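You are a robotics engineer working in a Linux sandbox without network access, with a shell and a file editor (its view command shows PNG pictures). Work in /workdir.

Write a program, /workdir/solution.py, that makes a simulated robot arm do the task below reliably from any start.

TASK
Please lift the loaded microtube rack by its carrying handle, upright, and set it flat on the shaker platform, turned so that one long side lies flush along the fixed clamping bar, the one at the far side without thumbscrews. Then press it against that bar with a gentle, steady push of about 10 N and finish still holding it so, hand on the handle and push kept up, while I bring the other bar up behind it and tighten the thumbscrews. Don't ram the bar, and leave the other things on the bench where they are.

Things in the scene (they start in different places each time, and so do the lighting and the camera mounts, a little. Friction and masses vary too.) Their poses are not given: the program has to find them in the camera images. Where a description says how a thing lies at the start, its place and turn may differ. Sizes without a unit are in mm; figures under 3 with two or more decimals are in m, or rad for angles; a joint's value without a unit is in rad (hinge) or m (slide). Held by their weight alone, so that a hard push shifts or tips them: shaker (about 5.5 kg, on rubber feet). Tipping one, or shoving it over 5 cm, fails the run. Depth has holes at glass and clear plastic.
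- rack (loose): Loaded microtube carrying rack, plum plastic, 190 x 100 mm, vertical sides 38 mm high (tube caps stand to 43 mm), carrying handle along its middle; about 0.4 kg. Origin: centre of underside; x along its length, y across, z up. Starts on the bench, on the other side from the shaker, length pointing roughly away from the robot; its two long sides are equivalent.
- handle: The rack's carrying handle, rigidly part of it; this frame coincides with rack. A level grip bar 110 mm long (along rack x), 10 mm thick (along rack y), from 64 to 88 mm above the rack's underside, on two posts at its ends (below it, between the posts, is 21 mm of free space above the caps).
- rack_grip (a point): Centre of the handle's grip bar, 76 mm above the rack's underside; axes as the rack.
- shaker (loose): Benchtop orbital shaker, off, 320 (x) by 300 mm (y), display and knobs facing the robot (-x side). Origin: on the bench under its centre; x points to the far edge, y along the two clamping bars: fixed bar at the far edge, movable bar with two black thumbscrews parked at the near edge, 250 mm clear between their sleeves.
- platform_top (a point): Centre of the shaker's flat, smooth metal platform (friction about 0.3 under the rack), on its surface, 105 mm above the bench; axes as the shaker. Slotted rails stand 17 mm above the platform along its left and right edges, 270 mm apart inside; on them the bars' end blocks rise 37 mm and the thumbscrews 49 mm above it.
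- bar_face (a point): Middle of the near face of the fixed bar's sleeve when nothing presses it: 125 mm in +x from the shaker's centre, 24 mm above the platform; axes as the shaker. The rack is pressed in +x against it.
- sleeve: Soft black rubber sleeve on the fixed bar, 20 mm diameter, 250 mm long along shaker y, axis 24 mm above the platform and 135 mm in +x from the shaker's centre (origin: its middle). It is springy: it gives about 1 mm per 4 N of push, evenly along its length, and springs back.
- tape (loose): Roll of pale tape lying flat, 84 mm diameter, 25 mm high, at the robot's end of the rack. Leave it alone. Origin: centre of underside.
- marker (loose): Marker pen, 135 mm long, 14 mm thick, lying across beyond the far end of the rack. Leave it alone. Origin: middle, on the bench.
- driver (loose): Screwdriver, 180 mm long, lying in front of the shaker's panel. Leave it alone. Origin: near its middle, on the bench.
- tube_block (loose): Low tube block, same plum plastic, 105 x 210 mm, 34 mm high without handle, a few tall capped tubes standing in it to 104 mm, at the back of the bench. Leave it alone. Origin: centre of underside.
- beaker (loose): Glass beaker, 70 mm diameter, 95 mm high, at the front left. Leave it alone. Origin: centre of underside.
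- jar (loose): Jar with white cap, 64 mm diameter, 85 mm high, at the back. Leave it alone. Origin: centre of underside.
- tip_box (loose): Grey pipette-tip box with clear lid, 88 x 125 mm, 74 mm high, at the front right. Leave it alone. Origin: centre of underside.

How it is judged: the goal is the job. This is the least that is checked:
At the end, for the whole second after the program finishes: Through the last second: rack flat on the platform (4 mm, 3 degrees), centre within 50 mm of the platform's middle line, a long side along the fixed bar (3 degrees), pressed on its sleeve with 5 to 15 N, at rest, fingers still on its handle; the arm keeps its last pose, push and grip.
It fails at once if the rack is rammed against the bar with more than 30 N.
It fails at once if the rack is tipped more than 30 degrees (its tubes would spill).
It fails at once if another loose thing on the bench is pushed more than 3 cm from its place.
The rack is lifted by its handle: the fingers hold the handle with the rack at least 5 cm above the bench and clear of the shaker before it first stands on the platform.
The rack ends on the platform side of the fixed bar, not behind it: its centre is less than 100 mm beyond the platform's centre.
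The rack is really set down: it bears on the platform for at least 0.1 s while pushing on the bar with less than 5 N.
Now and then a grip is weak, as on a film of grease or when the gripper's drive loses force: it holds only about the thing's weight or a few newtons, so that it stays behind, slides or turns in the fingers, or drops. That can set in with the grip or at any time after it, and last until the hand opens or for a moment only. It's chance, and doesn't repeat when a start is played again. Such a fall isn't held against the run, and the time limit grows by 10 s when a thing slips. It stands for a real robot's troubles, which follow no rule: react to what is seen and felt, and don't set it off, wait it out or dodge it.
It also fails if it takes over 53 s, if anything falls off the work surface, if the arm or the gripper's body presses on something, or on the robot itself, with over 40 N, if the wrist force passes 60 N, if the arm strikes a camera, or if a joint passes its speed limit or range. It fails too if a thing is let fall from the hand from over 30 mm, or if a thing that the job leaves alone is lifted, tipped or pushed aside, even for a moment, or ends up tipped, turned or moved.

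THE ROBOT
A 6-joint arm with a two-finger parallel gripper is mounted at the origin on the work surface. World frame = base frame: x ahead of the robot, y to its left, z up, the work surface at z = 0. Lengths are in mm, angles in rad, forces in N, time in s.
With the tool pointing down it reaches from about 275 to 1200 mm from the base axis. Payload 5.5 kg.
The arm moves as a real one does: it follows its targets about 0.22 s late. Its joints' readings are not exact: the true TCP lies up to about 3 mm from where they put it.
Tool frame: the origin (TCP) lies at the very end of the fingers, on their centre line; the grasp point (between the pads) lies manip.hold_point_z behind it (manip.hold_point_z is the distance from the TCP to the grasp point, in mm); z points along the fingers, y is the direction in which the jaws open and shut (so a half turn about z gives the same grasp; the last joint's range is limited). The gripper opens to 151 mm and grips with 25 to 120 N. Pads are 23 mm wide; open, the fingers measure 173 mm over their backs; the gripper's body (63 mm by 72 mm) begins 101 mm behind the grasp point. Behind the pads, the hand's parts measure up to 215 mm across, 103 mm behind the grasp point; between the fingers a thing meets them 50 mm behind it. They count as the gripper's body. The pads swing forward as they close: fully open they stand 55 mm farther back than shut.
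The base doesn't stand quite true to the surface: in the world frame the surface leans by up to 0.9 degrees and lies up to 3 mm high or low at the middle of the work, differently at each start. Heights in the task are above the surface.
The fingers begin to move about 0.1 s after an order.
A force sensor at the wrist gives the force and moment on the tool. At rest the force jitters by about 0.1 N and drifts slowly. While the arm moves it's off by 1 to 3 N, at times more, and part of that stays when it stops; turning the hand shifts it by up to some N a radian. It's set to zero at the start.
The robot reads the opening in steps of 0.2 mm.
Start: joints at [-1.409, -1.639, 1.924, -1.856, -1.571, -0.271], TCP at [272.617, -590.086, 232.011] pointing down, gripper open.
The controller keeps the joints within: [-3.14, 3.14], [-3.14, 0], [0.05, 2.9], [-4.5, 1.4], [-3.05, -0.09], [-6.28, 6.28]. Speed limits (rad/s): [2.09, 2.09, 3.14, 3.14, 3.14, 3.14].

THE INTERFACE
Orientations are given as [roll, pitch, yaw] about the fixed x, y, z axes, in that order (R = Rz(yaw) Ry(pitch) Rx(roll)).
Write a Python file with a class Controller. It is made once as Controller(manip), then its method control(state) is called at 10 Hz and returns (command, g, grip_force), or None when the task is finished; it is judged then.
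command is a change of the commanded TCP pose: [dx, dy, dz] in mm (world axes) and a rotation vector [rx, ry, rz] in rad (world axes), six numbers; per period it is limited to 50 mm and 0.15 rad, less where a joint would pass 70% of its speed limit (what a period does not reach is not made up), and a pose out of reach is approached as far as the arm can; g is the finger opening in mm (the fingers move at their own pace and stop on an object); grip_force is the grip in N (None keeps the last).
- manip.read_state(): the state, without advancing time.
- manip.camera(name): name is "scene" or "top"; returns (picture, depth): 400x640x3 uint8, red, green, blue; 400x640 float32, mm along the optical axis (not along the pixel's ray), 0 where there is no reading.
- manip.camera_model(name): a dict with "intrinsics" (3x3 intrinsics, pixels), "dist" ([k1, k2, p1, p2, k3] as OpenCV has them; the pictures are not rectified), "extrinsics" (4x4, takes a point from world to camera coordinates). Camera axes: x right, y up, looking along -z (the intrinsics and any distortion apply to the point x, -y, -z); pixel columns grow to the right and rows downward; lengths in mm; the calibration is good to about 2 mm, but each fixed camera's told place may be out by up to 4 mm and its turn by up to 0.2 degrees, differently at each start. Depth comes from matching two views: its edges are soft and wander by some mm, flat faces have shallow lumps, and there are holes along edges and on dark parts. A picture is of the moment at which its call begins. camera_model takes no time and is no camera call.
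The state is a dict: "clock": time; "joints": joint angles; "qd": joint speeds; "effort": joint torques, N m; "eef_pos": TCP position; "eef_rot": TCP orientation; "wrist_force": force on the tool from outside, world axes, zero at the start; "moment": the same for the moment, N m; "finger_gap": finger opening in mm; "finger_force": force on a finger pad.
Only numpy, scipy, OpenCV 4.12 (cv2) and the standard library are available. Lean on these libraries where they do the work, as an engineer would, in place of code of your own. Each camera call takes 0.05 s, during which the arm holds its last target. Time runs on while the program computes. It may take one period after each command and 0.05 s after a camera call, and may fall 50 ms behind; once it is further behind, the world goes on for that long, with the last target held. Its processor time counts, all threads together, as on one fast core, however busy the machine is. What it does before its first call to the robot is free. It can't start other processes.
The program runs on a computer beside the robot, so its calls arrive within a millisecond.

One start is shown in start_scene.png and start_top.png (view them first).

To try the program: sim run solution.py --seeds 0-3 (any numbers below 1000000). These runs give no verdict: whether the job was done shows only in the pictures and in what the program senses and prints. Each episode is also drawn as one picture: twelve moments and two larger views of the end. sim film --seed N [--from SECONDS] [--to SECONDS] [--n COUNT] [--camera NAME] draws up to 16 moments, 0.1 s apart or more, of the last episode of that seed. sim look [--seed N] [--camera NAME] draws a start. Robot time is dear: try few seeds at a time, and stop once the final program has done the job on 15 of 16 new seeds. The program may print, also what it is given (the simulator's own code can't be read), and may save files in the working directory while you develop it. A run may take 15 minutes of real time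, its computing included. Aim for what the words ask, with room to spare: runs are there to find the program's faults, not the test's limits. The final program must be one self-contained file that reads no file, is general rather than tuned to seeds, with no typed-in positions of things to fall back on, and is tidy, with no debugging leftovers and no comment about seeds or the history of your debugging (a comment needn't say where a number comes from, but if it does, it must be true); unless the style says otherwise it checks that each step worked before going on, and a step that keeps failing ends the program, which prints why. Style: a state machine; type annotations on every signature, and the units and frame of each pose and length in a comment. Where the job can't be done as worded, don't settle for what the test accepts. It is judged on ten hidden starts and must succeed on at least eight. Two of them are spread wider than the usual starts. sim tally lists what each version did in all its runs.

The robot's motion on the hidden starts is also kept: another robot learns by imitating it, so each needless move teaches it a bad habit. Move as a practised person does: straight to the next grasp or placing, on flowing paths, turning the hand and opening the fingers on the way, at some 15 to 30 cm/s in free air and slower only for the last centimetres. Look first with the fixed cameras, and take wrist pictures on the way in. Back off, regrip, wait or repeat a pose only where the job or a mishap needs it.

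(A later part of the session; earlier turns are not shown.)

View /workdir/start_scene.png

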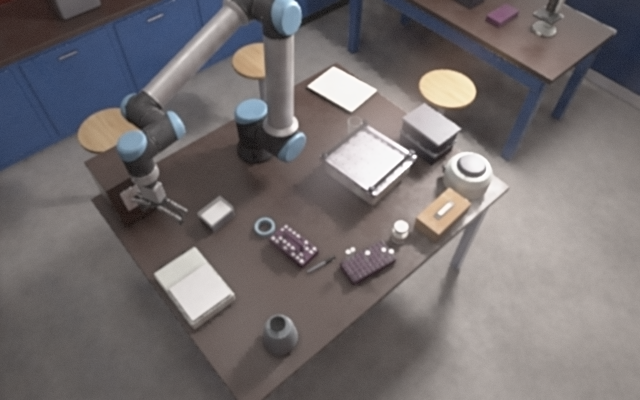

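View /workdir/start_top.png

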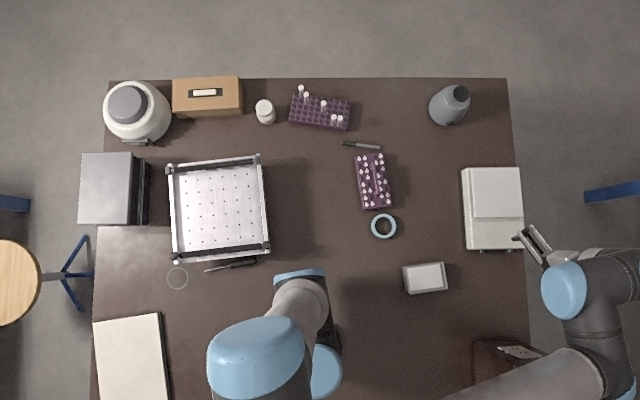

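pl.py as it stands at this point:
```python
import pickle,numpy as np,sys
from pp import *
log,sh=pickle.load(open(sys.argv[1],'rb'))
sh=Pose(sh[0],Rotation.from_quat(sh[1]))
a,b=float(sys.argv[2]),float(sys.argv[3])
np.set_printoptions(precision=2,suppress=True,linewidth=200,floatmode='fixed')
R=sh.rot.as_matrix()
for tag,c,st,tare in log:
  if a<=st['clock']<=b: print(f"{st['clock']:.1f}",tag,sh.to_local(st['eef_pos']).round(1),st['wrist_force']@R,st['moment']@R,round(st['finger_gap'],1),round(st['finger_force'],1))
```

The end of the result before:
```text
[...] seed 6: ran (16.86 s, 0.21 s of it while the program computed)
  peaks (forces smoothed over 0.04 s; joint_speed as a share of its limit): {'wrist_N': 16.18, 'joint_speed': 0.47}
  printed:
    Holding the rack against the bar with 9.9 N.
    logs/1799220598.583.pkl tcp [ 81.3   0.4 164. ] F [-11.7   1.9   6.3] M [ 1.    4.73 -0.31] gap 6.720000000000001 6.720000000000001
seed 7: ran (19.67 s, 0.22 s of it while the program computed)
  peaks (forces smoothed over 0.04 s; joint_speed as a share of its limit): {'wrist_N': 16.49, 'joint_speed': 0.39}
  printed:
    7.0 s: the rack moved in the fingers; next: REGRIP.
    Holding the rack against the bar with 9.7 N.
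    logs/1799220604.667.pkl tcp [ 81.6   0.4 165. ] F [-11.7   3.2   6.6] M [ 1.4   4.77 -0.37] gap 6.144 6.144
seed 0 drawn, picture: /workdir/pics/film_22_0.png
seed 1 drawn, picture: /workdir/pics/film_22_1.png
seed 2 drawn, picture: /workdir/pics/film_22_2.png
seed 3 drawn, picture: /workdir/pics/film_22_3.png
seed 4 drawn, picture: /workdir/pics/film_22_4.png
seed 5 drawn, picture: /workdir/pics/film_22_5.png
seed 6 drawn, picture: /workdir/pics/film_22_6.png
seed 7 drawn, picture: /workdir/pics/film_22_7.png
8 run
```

```bash
cd /workdir; python3 pl.py logs/1799220581.741.pkl 3 20.1; echo;  python3 pl.py logs/1799220604.667.pkl 3.3 8
```

View /workdir/pics/film_22_3.png

```text
3.1 reach [  34.90 -487.10   71.40] [-1.09  0.01 -0.99] [ 0.01  0.06 -0.01] 44.9 0.0
3.2 reach [  34.90 -486.90   65.20] [-0.32  0.08 -0.72] [-0.01  0.05 -0.01] 44.9 0.0
3.3 grasp [  35.00 -486.80   61.50] [ 0.07 -0.10 -0.50] [-0.00  0.06 -0.00] 44.9 0.0
3.4 grasp [  35.00 -486.80   59.60] [-0.42 -0.18 -0.36] [-0.00  0.07 -0.01] 44.9 0.0
3.5 grasp [  35.00 -486.80   58.70] [-0.08 -0.04 -0.31] [-0.01  0.05  0.00] 30.7 0.0
3.6 grasp [  35.10 -486.70   58.30] [-0.46 -0.10 -0.38] [-0.00  0.08 -0.01] 14.8 0.0
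3.7 grasp [  35.60 -487.30   58.90] [-3.51  1.68 13.09] [0.72 1.34 0.01] 6.1 82.5
3.8 carry [  35.60 -487.30   58.90] [-1.48  0.83 10.46] [ 0.43  0.52 -0.00] 6.1 82.0
3.9 set_down [  35.60 -487.20   58.70] [-0.28 -1.23  2.08] [-0.41 -0.08 -0.00] 7.9 48.4
4.0 set_down [  35.40 -487.00   58.60] [ 0.77 -0.90  0.62] [-0.24 -0.33 -0.01] 8.3 39.8
4.1 set_down [  35.20 -486.90   58.60] [ 0.37 -0.56 -0.68] [-0.16 -0.22 -0.01] 8.3 39.5
4.2 set_down [  35.10 -486.80   58.60] [ 0.40 -0.52 -1.41] [-0.16 -0.20 -0.00] 8.3 39.4
4.3 set_down [  35.00 -486.80   58.60] [ 0.29 -0.43 -1.47] [-0.14 -0.18 -0.02] 8.3 39.4
4.4 set_down [  35.00 -486.80   58.60] [ 0.27 -0.54 -1.71] [-0.12 -0.17 -0.01] 8.3 39.3
4.5 set_down [  35.00 -486.80   58.60] [ 0.32 -0.49 -1.71] [-0.13 -0.18 -0.01] 8.3 39.3
4.6 set_down [  35.00 -486.80   58.60] [ 0.26 -0.56 -1.73] [-0.12 -0.17 -0.02] 8.3 39.3
4.7 set_down [  35.00 -486.80   58.60] [-0.49  0.04  0.16] [ 0.07  0.16 -0.01] 8.3 39.6
4.8 set_down [  35.10 -486.80   58.50] [-2.09  1.84  4.99] [ 0.79  0.74 -0.01] 8.3 40.5
4.9 set_down [  35.20 -486.80   58.10] [-1.11  2.51  5.14] [ 0.95  0.35 -0.02] 8.3 39.7
5.0 set_down [  35.30 -486.80   57.60] [-0.83  2.60  4.85] [ 1.01  0.21 -0.02] 8.3 39.6
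5.1 set_down [  35.30 -486.80   56.90] [-0.31  2.26  4.94] [ 1.02  0.17 -0.01] 8.4 39.6
5.2 set_down [  35.30 -486.80   56.20] [-0.42  2.41  4.82] [ 0.99  0.16 -0.02] 8.4 39.6
5.3 set_down [  35.30 -486.80   55.50] [-0.34  2.44  4.55] [ 1.00  0.15 -0.03] 8.4 39.6
5.4 set_down [  35.30 -486.80   54.80] [-0.21  2.37  4.90] [ 1.00  0.15 -0.02] 8.4 39.6
5.5 set_down [  35.30 -486.80   54.10] [-0.38  2.31  4.92] [ 0.98  0.14 -0.02] 8.4 39.6
5.6 set_down [  35.30 -486.80   53.50] [-0.24  2.39  4.88] [ 0.98  0.16 -0.03] 8.6 39.6
5.7 set_down [  35.30 -486.80   52.70] [-0.40  2.35  4.93] [ 0.97  0.15 -0.01] 8.6 39.6
5.8 set_down [  35.30 -486.80   52.00] [-0.09  1.63  3.68] [ 0.79  0.09 -0.03] 8.6 39.5
5.9 set_down [  35.20 -486.80   51.30] [-0.40  2.05  3.60] [ 0.78  0.12 -0.02] 8.6 39.5
6.0 set_down [  35.20 -486.80   50.60] [-0.37  1.92  3.74] [ 0.77  0.14 -0.02] 8.6 39.5
6.1 set_down [  35.20 -486.80   49.90] [-0.39  1.90  3.52] [ 0.80  0.13 -0.01] 8.6 39.5
6.2 set_down [  35.20 -486.80   49.20] [-0.19  1.80  3.82] [ 0.79  0.14 -0.01] 8.6 39.5
6.3 set_down [  35.20 -486.80   48.50] [-0.30  1.99  3.84] [ 0.81  0.13 -0.02] 8.6 39.5
6.4 set_down [  35.20 -486.80   47.80] [-0.25  1.99  3.69] [ 0.80  0.13 -0.01] 8.6 39.5
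6.5 set_down [  35.20 -486.80   47.20] [-0.24  1.71  3.70] [ 0.73  0.07 -0.02] 8.6 39.5
6.6 set_down [  35.10 -486.80   47.20] [ 0.48 -0.02 -1.80] [ 0.05 -0.19 -0.02] 8.6 38.6
6.7 regrip [  34.90 -486.60   47.30] [ 0.06  0.25 -3.20] [ 0.08 -0.07 -0.03] 8.6 38.3
6.8 regrip [  34.80 -486.60   47.40] [ 0.04  0.11 -3.57] [ 0.08 -0.01 -0.02] 8.6 38.3
6.9 regrip [  35.00 -486.80   47.70] [-0.22 -0.06 -0.06] [-0.00  0.06  0.01] 22.8 0.0
7.0 regrip [  35.00 -486.80   47.70] [-0.30  0.14 -0.01] [0.01 0.05 0.01] 39.0 0.0
7.1 regrip [  35.10 -486.80   47.80] [-0.24 -0.03 -0.16] [-0.00  0.06  0.01] 44.9 0.0
7.2 regrip [  35.00 -486.80   47.90] [-0.23  0.03 -0.25] [ 0.01  0.07 -0.00] 44.9 0.0
7.3 regrip [  35.00 -486.80   48.40] [-0.14 -0.21 -0.26] [ 0.01  0.06 -0.00] 44.9 0.0
7.4 regrip [  35.00 -486.80   49.60] [-0.32 -0.06 -0.38] [0.00 0.08 0.01] 44.9 0.0
7.5 regrip [  35.00 -486.80   51.30] [-0.12 -0.00 -0.34] [-0.00  0.08  0.00] 44.9 0.0
7.6 regrip [  35.10 -486.80   53.40] [-0.09 -0.23 -0.31] [ 0.01  0.06 -0.00] 44.9 0.0
7.7 regrip [  35.10 -486.80   55.20] [-0.41 -0.05 -0.02] [-0.00  0.07  0.01] 44.9 0.0
7.8 grasp [  35.10 -486.80   56.60] [-0.35 -0.21 -0.16] [-0.01  0.07  0.01] 44.9 0.0
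7.9 grasp [  35.10 -486.80   57.40] [-0.17 -0.14 -0.02] [-0.01  0.05  0.01] 44.9 0.0
8.0 grasp [  35.10 -486.80   57.70] [-0.28 -0.06 -0.38] [0.00 0.06 0.00] 30.7 0.0
8.1 grasp [  35.10 -486.80   57.90] [-0.12 -0.13 -0.38] [0.01 0.06 0.00] 14.8 0.0
8.2 grasp [  35.50 -487.20   58.60] [-1.53 -0.11  7.64] [ 0.10  0.63 -0.00] 6.1 82.1
8.3 carry [  35.50 -487.20   58.60] [-1.11  0.12  7.89] [ 0.13  0.48 -0.00] 6.1 82.2
8.4 carry [  35.50 -487.20   58.60] [-0.21 -0.70  5.72] [-0.12  0.09  0.00] 6.1 81.8
8.5 carry [  35.40 -487.10   58.70] [ 0.72 -0.78 -1.64] [-0.20 -0.22  0.00] 6.1 80.9
8.6 carry [  34.70 -486.50   59.50] [-0.12  0.11 -5.49] [ 0.05  0.10 -0.02] 6.1 81.0
8.7 carry [  34.60 -486.40   63.20] [-0.08 -0.04 -5.26] [ 0.01  0.06 -0.01] 6.1 81.0
8.8 carry [  34.60 -486.40   70.50] [-0.63  0.11 -5.62] [ 0.01  0.07 -0.01] 6.1 81.0
8.9 carry [  34.70 -486.50   81.70] [-0.12 -0.66 -5.67] [ 0.02  0.07 -0.01] 6.1 81.0
9.0 carry [  34.90 -486.60   96.30] [ 1.00 -0.78 -5.31] [0.01 0.07 0.01] 6.1 81.0
9.1 carry [  35.00 -486.80  113.10] [ 0.33  0.86 -5.22] [ 0.01  0.08 -0.01] 6.1 81.0
9.2 carry [  35.20 -486.90  131.20] [ 0.36 -0.18 -4.54] [0.01 0.07 0.00] 6.1 81.0
9.3 carry [  35.30 -487.00  149.80] [-0.46  0.03 -4.39] [0.00 0.06 0.01] 6.1 81.0
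9.4 carry [  35.30 -487.00  168.60] [-0.93 -0.26 -4.72] [-0.01  0.06 -0.01] 6.1 81.0
9.5 carry [  35.40 -486.50  187.20] [-0.18 -1.10 -3.80] [-0.09  0.08 -0.00] 6.1 81.0
9.6 carry [  35.50 -484.60  204.90] [-0.57 -1.25 -3.20] [-0.17  0.08 -0.01] 6.1 81.0
9.7 carry [  35.70 -479.50  220.40] [-0.34 -1.83 -3.11] [-0.26  0.09  0.00] 6.1 81.0
9.8 carry [  36.30 -469.50  232.50] [-0.67 -1.24 -3.36] [-0.29  0.09 -0.00] 6.1 81.0
9.9 carry [  37.20 -454.00  240.70] [ 0.31 -1.69 -3.52] [-0.25  0.09 -0.01] 6.1 81.0
10.0 carry [  38.30 -433.70  245.40] [-0.26 -1.70 -5.47] [-0.19  0.08 -0.00] 6.1 81.0
10.1 carry [  39.70 -410.00  247.80] [ 0.36  0.21 -4.81] [-0.08  0.06  0.00] 6.1 81.0
10.2 carry [  41.10 -384.50  248.80] [-0.49 -0.16 -5.01] [-0.02  0.06  0.00] 6.1 81.0
10.3 carry [  42.50 -358.20  249.30] [-0.04 -1.71 -4.05] [-0.01  0.07 -0.00] 6.1 81.0
10.4 carry [  43.90 -331.60  249.50] [-0.38  0.85 -4.49] [-0.03  0.08 -0.00] 6.1 81.0
10.5 carry [  45.30 -304.80  249.50] [-1.28  0.05 -5.02] [ 0.01  0.08 -0.01] 6.1 81.0
10.6 carry [  46.70 -277.90  249.50] [ 0.06 -0.16 -5.21] [0.01 0.08 0.00] 6.1 81.0
10.7 carry [  48.00 -251.00  249.60] [-0.99 -0.44 -5.21] [-0.00  0.06 -0.01] 6.1 81.0
10.8 carry [  49.40 -224.20  249.60] [-1.19  0.62 -5.39] [-0.00  0.08  0.01] 6.1 81.0
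10.9 carry [  50.80 -197.30  249.60] [-0.33  0.30 -5.45] [0.00 0.08 0.00] 6.1 81.0
11.0 carry [  52.20 -170.40  249.60] [-0.01 -0.90 -4.94] [-0.01  0.07 -0.01] 6.1 81.0
11.1 carry [  53.50 -143.50  249.60] [-0.54  0.63 -5.66] [0.01 0.07 0.01] 6.1 81.0
11.2 carry [  54.90 -116.70  249.70] [ 0.37  1.14 -5.12] [0.03 0.08 0.01] 6.1 81.0
11.3 carry [ 56.30 -90.20 249.50] [-0.73  0.05 -4.94] [0.06 0.05 0.00] 6.1 81.0
11.4 carry [ 57.50 -65.10 248.80] [ 0.13  0.90 -3.62] [0.16 0.06 0.02] 6.1 81.0
11.5 carry [ 58.40 -43.00 246.60] [-1.09  1.32 -4.53] [0.26 0.05 0.01] 6.1 81.0
11.6 carry [ 59.10 -25.60 242.20] [-0.44  1.42 -3.42] [0.30 0.06 0.02] 6.1 81.0
11.7 carry [ 59.50 -13.60 235.50] [-0.09  1.03 -4.05] [ 0.27  0.06 -0.00] 6.1 81.0
11.8 carry [ 59.70  -6.50 226.60] [-0.86  0.55 -4.57] [0.18 0.09 0.01] 6.1 81.0
11.9 carry [ 59.80  -2.90 216.20] [ 0.74  0.34 -4.15] [0.09 0.08 0.01] 6.1 81.0
12.0 carry [ 59.80  -1.30 205.30] [-0.06  0.53 -5.18] [0.04 0.08 0.01] 6.1 81.0
12.1 carry [ 59.70  -0.60 195.20] [-0.37 -0.00 -4.94] [ 0.01  0.06 -0.00] 6.1 81.0
12.2 carry [ 59.60  -0.30 186.70] [-0.60 -0.49 -4.79] [0.00 0.09 0.00] 6.1 81.0
12.3 carry [ 59.60  -0.20 180.40] [-0.55 -0.01 -4.55] [0.00 0.08 0.00] 6.1 81.0
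12.4 set_down [ 59.50  -0.10 176.40] [-0.31  0.06 -4.91] [-0.02  0.08  0.01] 6.1 81.0
12.5 set_down [ 59.60  -0.10 174.30] [-0.24 -0.18 -4.84] [ 0.00  0.07 -0.00] 6.1 81.0
12.6 set_down [ 59.60  -0.10 173.00] [-0.21 -0.04 -4.82] [ 0.00  0.08 -0.00] 6.1 81.0
12.7 set_down [ 59.60  -0.10 172.10] [-0.21 -0.13 -4.59] [-0.03  0.08  0.00] 6.1 81.0
12.8 set_down [ 59.60  -0.10 171.30] [-0.38 -0.22 -4.56] [0.00 0.06 0.00] 6.1 81.0
12.9 set_down [ 59.60  -0.10 170.60] [-0.23 -0.10 -4.64] [-0.00  0.07 -0.00] 6.1 81.0
13.0 set_down [ 59.60  -0.10 169.90] [-0.09 -0.12 -4.60] [-0.02  0.08 -0.00] 6.1 81.0
13.1 set_down [ 59.60  -0.10 169.20] [-0.34 -0.20 -4.57] [-0.01  0.07  0.00] 6.1 81.0
13.2 set_down [ 59.60  -0.10 168.50] [-0.27 -0.15 -4.57] [-0.00  0.09  0.01] 6.1 81.0
13.3 set_down [ 59.60  -0.10 167.80] [-0.38 -0.49 -4.44] [0.01 0.08 0.00] 6.1 81.0
13.4 set_down [ 59.60  -0.10 167.10] [-0.14 -0.34 -4.46] [-0.01  0.07 -0.01] 6.1 81.0
13.5 set_down [ 59.60  -0.10 166.40] [-0.08 -0.22 -4.47] [ 0.00  0.09 -0.00] 6.1 81.0
13.6 set_down [ 59.60  -0.10 165.70] [-0.35 -0.14 -4.90] [-0.00  0.07 -0.00] 6.1 81.0
13.7 set_down [ 59.70  -0.10 165.10] [-0.44 -0.79 -2.15] [-0.09  0.16  0.01] 6.1 81.4
13.8 set_down [ 60.00  -0.00 164.80] [-4.39 -1.48  8.69] [-0.26  1.63 -0.00] 6.1 83.3
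13.9 set_down [ 60.30   0.10 164.80] [-5.94 -1.59 13.74] [-0.38  2.26  0.01] 6.1 84.3
14.0 set_down [ 60.30   0.10 164.90] [-3.15 -0.86  7.28] [-0.14  1.16  0.02] 6.1 83.2
14.1 press [ 60.30   0.10 164.90] [-0.30 -0.10  2.48] [0.14 0.07 0.02] 6.1 82.4
14.2 press [ 60.30   0.10 164.90] [0.11 0.09 1.00] [ 0.21 -0.14  0.02] 6.1 82.0
14.3 press [ 60.40   0.00 164.90] [-2.67 -0.35  2.95] [0.04 0.97 0.00] 6.1 82.3
14.4 press [ 61.00   0.00 164.90] [-2.36 -0.28  2.27] [0.09 0.85 0.03] 6.1 82.2
14.5 press [ 61.70   0.00 164.90] [-2.25 -0.19  1.60] [0.13 0.80 0.02] 6.1 82.1
14.6 press [ 62.50   0.10 164.90] [-2.24 -0.30  1.43] [0.14 0.77 0.02] 6.1 82.1
14.7 press [ 63.30   0.00 164.90] [-2.27 -0.18  1.01] [0.14 0.71 0.03] 6.1 82.0
14.8 press [ 64.10   0.00 164.90] [-2.14 -0.30  0.75] [0.15 0.68 0.03] 6.1 82.0
14.9 press [ 64.80   0.00 164.90] [-2.17 -0.23  0.76] [0.15 0.66 0.01] 6.1 81.9
15.0 press [ 65.60   0.00 164.90] [-1.97 -0.21  0.56] [0.13 0.65 0.02] 6.1 81.9
15.1 press [ 66.40   0.00 164.90] [-2.12 -0.45  0.44] [0.13 0.63 0.03] 6.1 81.9
15.2 press [ 67.20   0.00 164.90] [-1.73 -0.16  0.54] [0.14 0.63 0.02] 6.1 81.9
15.3 press [ 68.00   0.00 164.90] [-1.95 -0.30  0.33] [0.14 0.61 0.03] 6.1 81.9
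15.4 press [ 68.70   0.00 164.90] [-1.60 -0.18  0.37] [0.15 0.61 0.03] 6.1 81.9
15.5 press [ 69.50   0.00 164.90] [-1.66 -0.25  0.22] [0.13 0.62 0.02] 6.1 81.9
15.6 press [ 70.30   0.00 164.90] [-1.80 -0.05  0.11] [0.14 0.60 0.02] 6.1 81.9
15.7 press [ 71.10   0.00 164.90] [-1.54 -0.17  0.23] [0.14 0.60 0.03] 6.1 81.9
15.8 press [ 71.90   0.00 164.90] [-1.47 -0.26  0.21] [0.13 0.62 0.01] 6.1 81.9
15.9 press [ 72.70   0.00 164.90] [-1.73 -0.35  0.20] [0.14 0.62 0.02] 6.1 81.9
16.0 press [ 73.60   0.00 164.90] [-1.58 -0.63  0.38] [0.13 0.61 0.01] 6.1 81.9
16.1 press [ 74.40   0.00 164.90] [-2.86 -0.08  0.63] [ 0.16  0.98 -0.02] 6.1 82.0
16.2 press [ 75.10   0.10 164.90] [-4.82  0.15  2.85] [ 0.38  1.78 -0.11] 6.1 82.3
16.3 press [ 75.70   0.20 164.90] [-6.70  0.98  4.80] [ 0.62  2.53 -0.20] 6.1 82.6
16.4 press [ 76.30   0.20 164.90] [-8.47  1.55  6.17] [ 0.81  3.21 -0.25] 6.1 83.0
16.5 press [ 76.80   0.30 165.00] [-10.01   1.84   7.38] [ 0.92  3.82 -0.30] 6.1 83.2
16.6 press [ 77.30   0.30 165.00] [-11.34   2.04   8.14] [ 0.94  4.26 -0.31] 6.1 83.4
16.7 press [ 77.60   0.30 165.10] [-12.03   1.92   8.41] [ 0.95  4.59 -0.32] 6.1 83.4
16.8 press [ 77.90   0.30 165.10] [-12.49   2.02   8.28] [ 0.95  4.77 -0.34] 6.1 83.4
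16.9 press [ 78.10   0.30 165.20] [-12.76   2.12   7.78] [ 0.99  4.87 -0.32] 6.1 83.3
17.0 press [ 78.20   0.30 165.20] [-12.78   2.18   7.43] [ 1.01  4.88 -0.33] 6.1 83.2
17.1 press [ 78.30   0.30 165.30] [-12.53   2.41   6.73] [ 1.04  4.86 -0.34] 6.1 83.1
17.2 press [ 78.40   0.30 165.30] [-12.33   2.47   6.03] [ 1.07  4.82 -0.33] 6.1 83.0
17.3 press [ 78.40   0.30 165.40] [-12.27   2.40   5.33] [ 1.10  4.78 -0.33] 6.1 82.9
17.4 press [ 78.50   0.30 165.40] [-12.14   2.53   4.85] [ 1.13  4.72 -0.33] 6.1 82.7
17.5 press [ 78.50   0.30 165.50] [-11.92   2.60   4.28] [ 1.17  4.66 -0.34] 6.1 82.6
17.6 press [ 78.60   0.30 165.50] [-11.77   2.71   3.72] [ 1.17  4.64 -0.33] 6.1 82.5
17.7 press [ 78.60   0.30 165.50] [-11.82   2.76   3.81] [ 1.20  4.67 -0.34] 6.1 82.5
17.8 press [ 78.70   0.30 165.60] [-11.72   2.85   3.21] [ 1.22  4.66 -0.33] 6.1 82.4
17.9 press [ 78.80   0.30 165.60] [-11.74   2.83   2.97] [ 1.23  4.68 -0.32] 6.1 82.4
18.0 press [ 78.80   0.30 165.60] [-11.81   2.84   2.86] [ 1.23  4.71 -0.34] 6.1 82.4
18.1 press [ 78.90   0.30 165.60] [-11.81   2.85   2.76] [ 1.24  4.71 -0.35] 6.1 82.4
18.2 press [ 78.90   0.30 165.60] [-11.79   2.74   2.55] [ 1.25  4.74 -0.33] 6.1 82.3
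18.3 press [ 78.90   0.30 165.60] [-11.82   2.86   2.48] [ 1.27  4.74 -0.34] 6.1 82.3
18.4 press [ 79.00   0.30 165.70] [-11.75   2.74   2.37] [ 1.27  4.78 -0.34] 6.1 82.3
18.5 press [ 79.00   0.30 165.70] [-11.80   2.88   2.21] [ 1.28  4.78 -0.33] 6.1 82.3
18.6 press [ 79.10   0.30 165.70] [-11.85   2.73   2.05] [ 1.28  4.82 -0.34] 6.1 82.2
18.7 press [ 79.10   0.30 165.70] [-11.91   2.88   2.04] [ 1.29  4.84 -0.34] 6.1 82.2
18.8 press [ 79.10   0.30 165.70] [-11.92   2.85   1.90] [ 1.29  4.85 -0.33] 6.1 82.2

3.4 reach [ 101.70 -270.30   72.50] [ 0.00 -0.49  0.06] [-0.04  0.05  0.00] 44.9 0.0
3.5 reach [ 101.70 -270.00   66.00] [-0.21 -0.55 -0.45] [-0.03  0.03  0.00] 44.9 0.0
3.6 grasp [ 101.70 -269.90   61.90] [-0.25  0.31 -0.42] [-0.05  0.03  0.00] 44.9 0.0
3.7 grasp [ 101.70 -269.90   59.80] [-0.25 -0.31 -0.34] [-0.05  0.04  0.01] 44.9 0.0
3.8 grasp [ 101.70 -269.90   58.80] [-0.10 -0.32 -0.27] [-0.05  0.03  0.01] 30.7 0.0
3.9 grasp [ 101.70 -269.80   58.30] [-0.68  0.41 -0.10] [0.11 0.15 0.00] 14.8 0.0
4.0 grasp [ 102.50 -270.20   58.90] [-2.79  0.22 12.70] [ 0.21  1.16 -0.09] 6.1 82.5
4.1 carry [ 102.50 -270.20   58.90] [-0.44  0.64 10.64] [ 0.33  0.23 -0.15] 6.1 82.4
4.2 set_down [ 102.30 -270.10   58.50] [ 1.03 -0.98  1.89] [-0.13 -0.37 -0.02] 8.8 27.7
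4.3 set_down [ 102.10 -270.00   58.50] [ 0.83 -0.86  0.50] [-0.13 -0.29 -0.02] 9.0 22.4
4.4 set_down [ 101.90 -269.90   58.60] [ 0.73 -0.64 -0.54] [-0.07 -0.19 -0.01] 9.0 22.2
4.5 set_down [ 101.80 -269.90   58.60] [ 0.63 -0.55 -1.03] [-0.05 -0.16 -0.02] 9.0 22.2
4.6 set_down [ 101.80 -269.90   58.60] [ 0.58 -0.58 -0.93] [-0.05 -0.14 -0.01] 9.0 22.1
4.7 set_down [ 101.80 -269.90   58.60] [ 0.41 -0.66 -0.76] [-0.06 -0.11 -0.01] 9.0 22.1
4.8 set_down [ 101.80 -269.90   58.60] [ 0.31 -0.54 -0.53] [-0.08 -0.10 -0.02] 9.0 22.2
4.9 set_down [ 101.80 -269.90   58.60] [ 0.28 -0.58 -0.33] [-0.08 -0.05 -0.01] 9.0 22.2
5.0 set_down [ 101.80 -269.90   58.50] [ 0.09 -0.96  0.33] [-0.17  0.02 -0.01] 9.0 22.3
5.1 set_down [ 101.90 -269.90   58.40] [-0.95 -0.02  2.69] [ 0.18  0.38 -0.01] 9.0 22.7
5.2 set_down [ 101.90 -269.90   57.90] [-0.59  0.18  2.61] [ 0.27  0.28 -0.03] 9.0 22.2
5.3 set_down [ 101.90 -269.90   57.30] [-0.50  0.27  2.89] [ 0.28  0.27 -0.01] 9.0 22.2
5.4 set_down [ 101.90 -269.90   56.70] [-0.56  0.11  2.58] [ 0.26  0.28 -0.02] 9.0 22.2
5.5 set_down [ 101.90 -269.90   56.00] [-0.36  0.43  2.60] [ 0.26  0.27 -0.03] 9.2 22.2
5.6 set_down [ 101.90 -269.90   55.30] [-0.58  0.46  2.44] [ 0.26  0.27 -0.02] 9.2 22.2
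5.7 set_down [ 101.90 -269.90   54.60] [-0.36  0.08  2.47] [ 0.25  0.25 -0.01] 9.2 22.2
5.8 set_down [ 101.90 -269.90   53.90] [-0.56  0.13  2.84] [ 0.26  0.25 -0.03] 9.2 22.2
5.9 set_down [ 101.90 -269.90   53.20] [-0.40  0.29  2.76] [ 0.26  0.26 -0.03] 9.2 22.2
6.0 set_down [ 101.90 -269.90   52.50] [-0.51  0.13  2.64] [ 0.26  0.24 -0.02] 9.2 22.2
6.1 set_down [ 101.90 -269.90   51.80] [-0.40  0.11  2.24] [ 0.20  0.20 -0.02] 9.2 22.2
6.2 set_down [ 101.90 -269.90   51.10] [-0.32  0.17  2.27] [ 0.19  0.22 -0.01] 9.2 22.2
6.3 set_down [ 101.90 -269.90   50.40] [-0.42  0.13  2.50] [ 0.21  0.21 -0.01] 9.2 22.3
6.4 set_down [ 101.90 -269.90   49.70] [-0.41  0.26  2.36] [ 0.21  0.23 -0.02] 9.2 22.2
6.5 set_down [ 101.90 -269.90   49.00] [-0.39  0.13  2.49] [ 0.20  0.23 -0.02] 9.2 22.2
6.6 set_down [ 101.90 -269.90   48.30] [-0.47  0.19  2.44] [ 0.22  0.23 -0.02] 9.2 22.2
6.7 set_down [ 101.90 -269.90   47.60] [-0.30  0.25  2.61] [ 0.22  0.22 -0.01] 9.2 22.2
6.8 set_down [ 101.90 -269.90   46.90] [-0.18  0.01  2.17] [ 0.15  0.16 -0.02] 9.2 22.2
6.9 set_down [ 101.80 -269.90   47.00] [ 0.38 -0.07 -1.11] [ 0.07 -0.13 -0.02] 9.2 21.7
7.0 regrip [ 101.60 -269.80   47.10] [ 0.16 -0.22 -1.92] [ 0.03 -0.03 -0.01] 9.2 21.5
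7.1 regrip [ 101.60 -269.80   47.30] [ 0.07 -0.36 -1.96] [ 0.00 -0.00 -0.01] 9.2 21.5
7.2 regrip [ 101.70 -269.90   47.50] [-0.06 -0.34  0.17] [-0.05  0.04 -0.01] 23.6 0.0
7.3 regrip [ 101.80 -269.90   47.60] [-0.06 -0.28  0.39] [-0.04  0.04 -0.00] 39.6 0.0
7.4 regrip [ 101.80 -269.90   47.60] [-0.08 -0.18  0.12] [-0.04  0.05  0.00] 44.9 0.0
7.5 regrip [ 101.80 -269.90   47.70] [ 0.02 -0.35  0.02] [-0.05  0.03 -0.01] 44.9 0.0
7.6 regrip [ 101.70 -269.90   48.20] [-0.06 -0.35  0.14] [-0.03  0.04 -0.00] 44.9 0.0
7.7 regrip [ 101.70 -269.90   49.40] [ 0.02 -0.00 -0.20] [-0.03  0.04 -0.00] 44.9 0.0
7.8 regrip [ 101.70 -269.90   51.10] [ 0.07 -0.30 -0.08] [-0.04  0.02 -0.01] 44.9 0.0
7.9 regrip [ 101.80 -269.90   53.20] [ 0.14 -0.05  0.13] [-0.06  0.05  0.00] 44.9 0.0
8.0 regrip [ 101.80 -269.90   55.20] [-0.09 -0.35  0.34] [-0.05  0.03  0.00] 44.9 0.0
```

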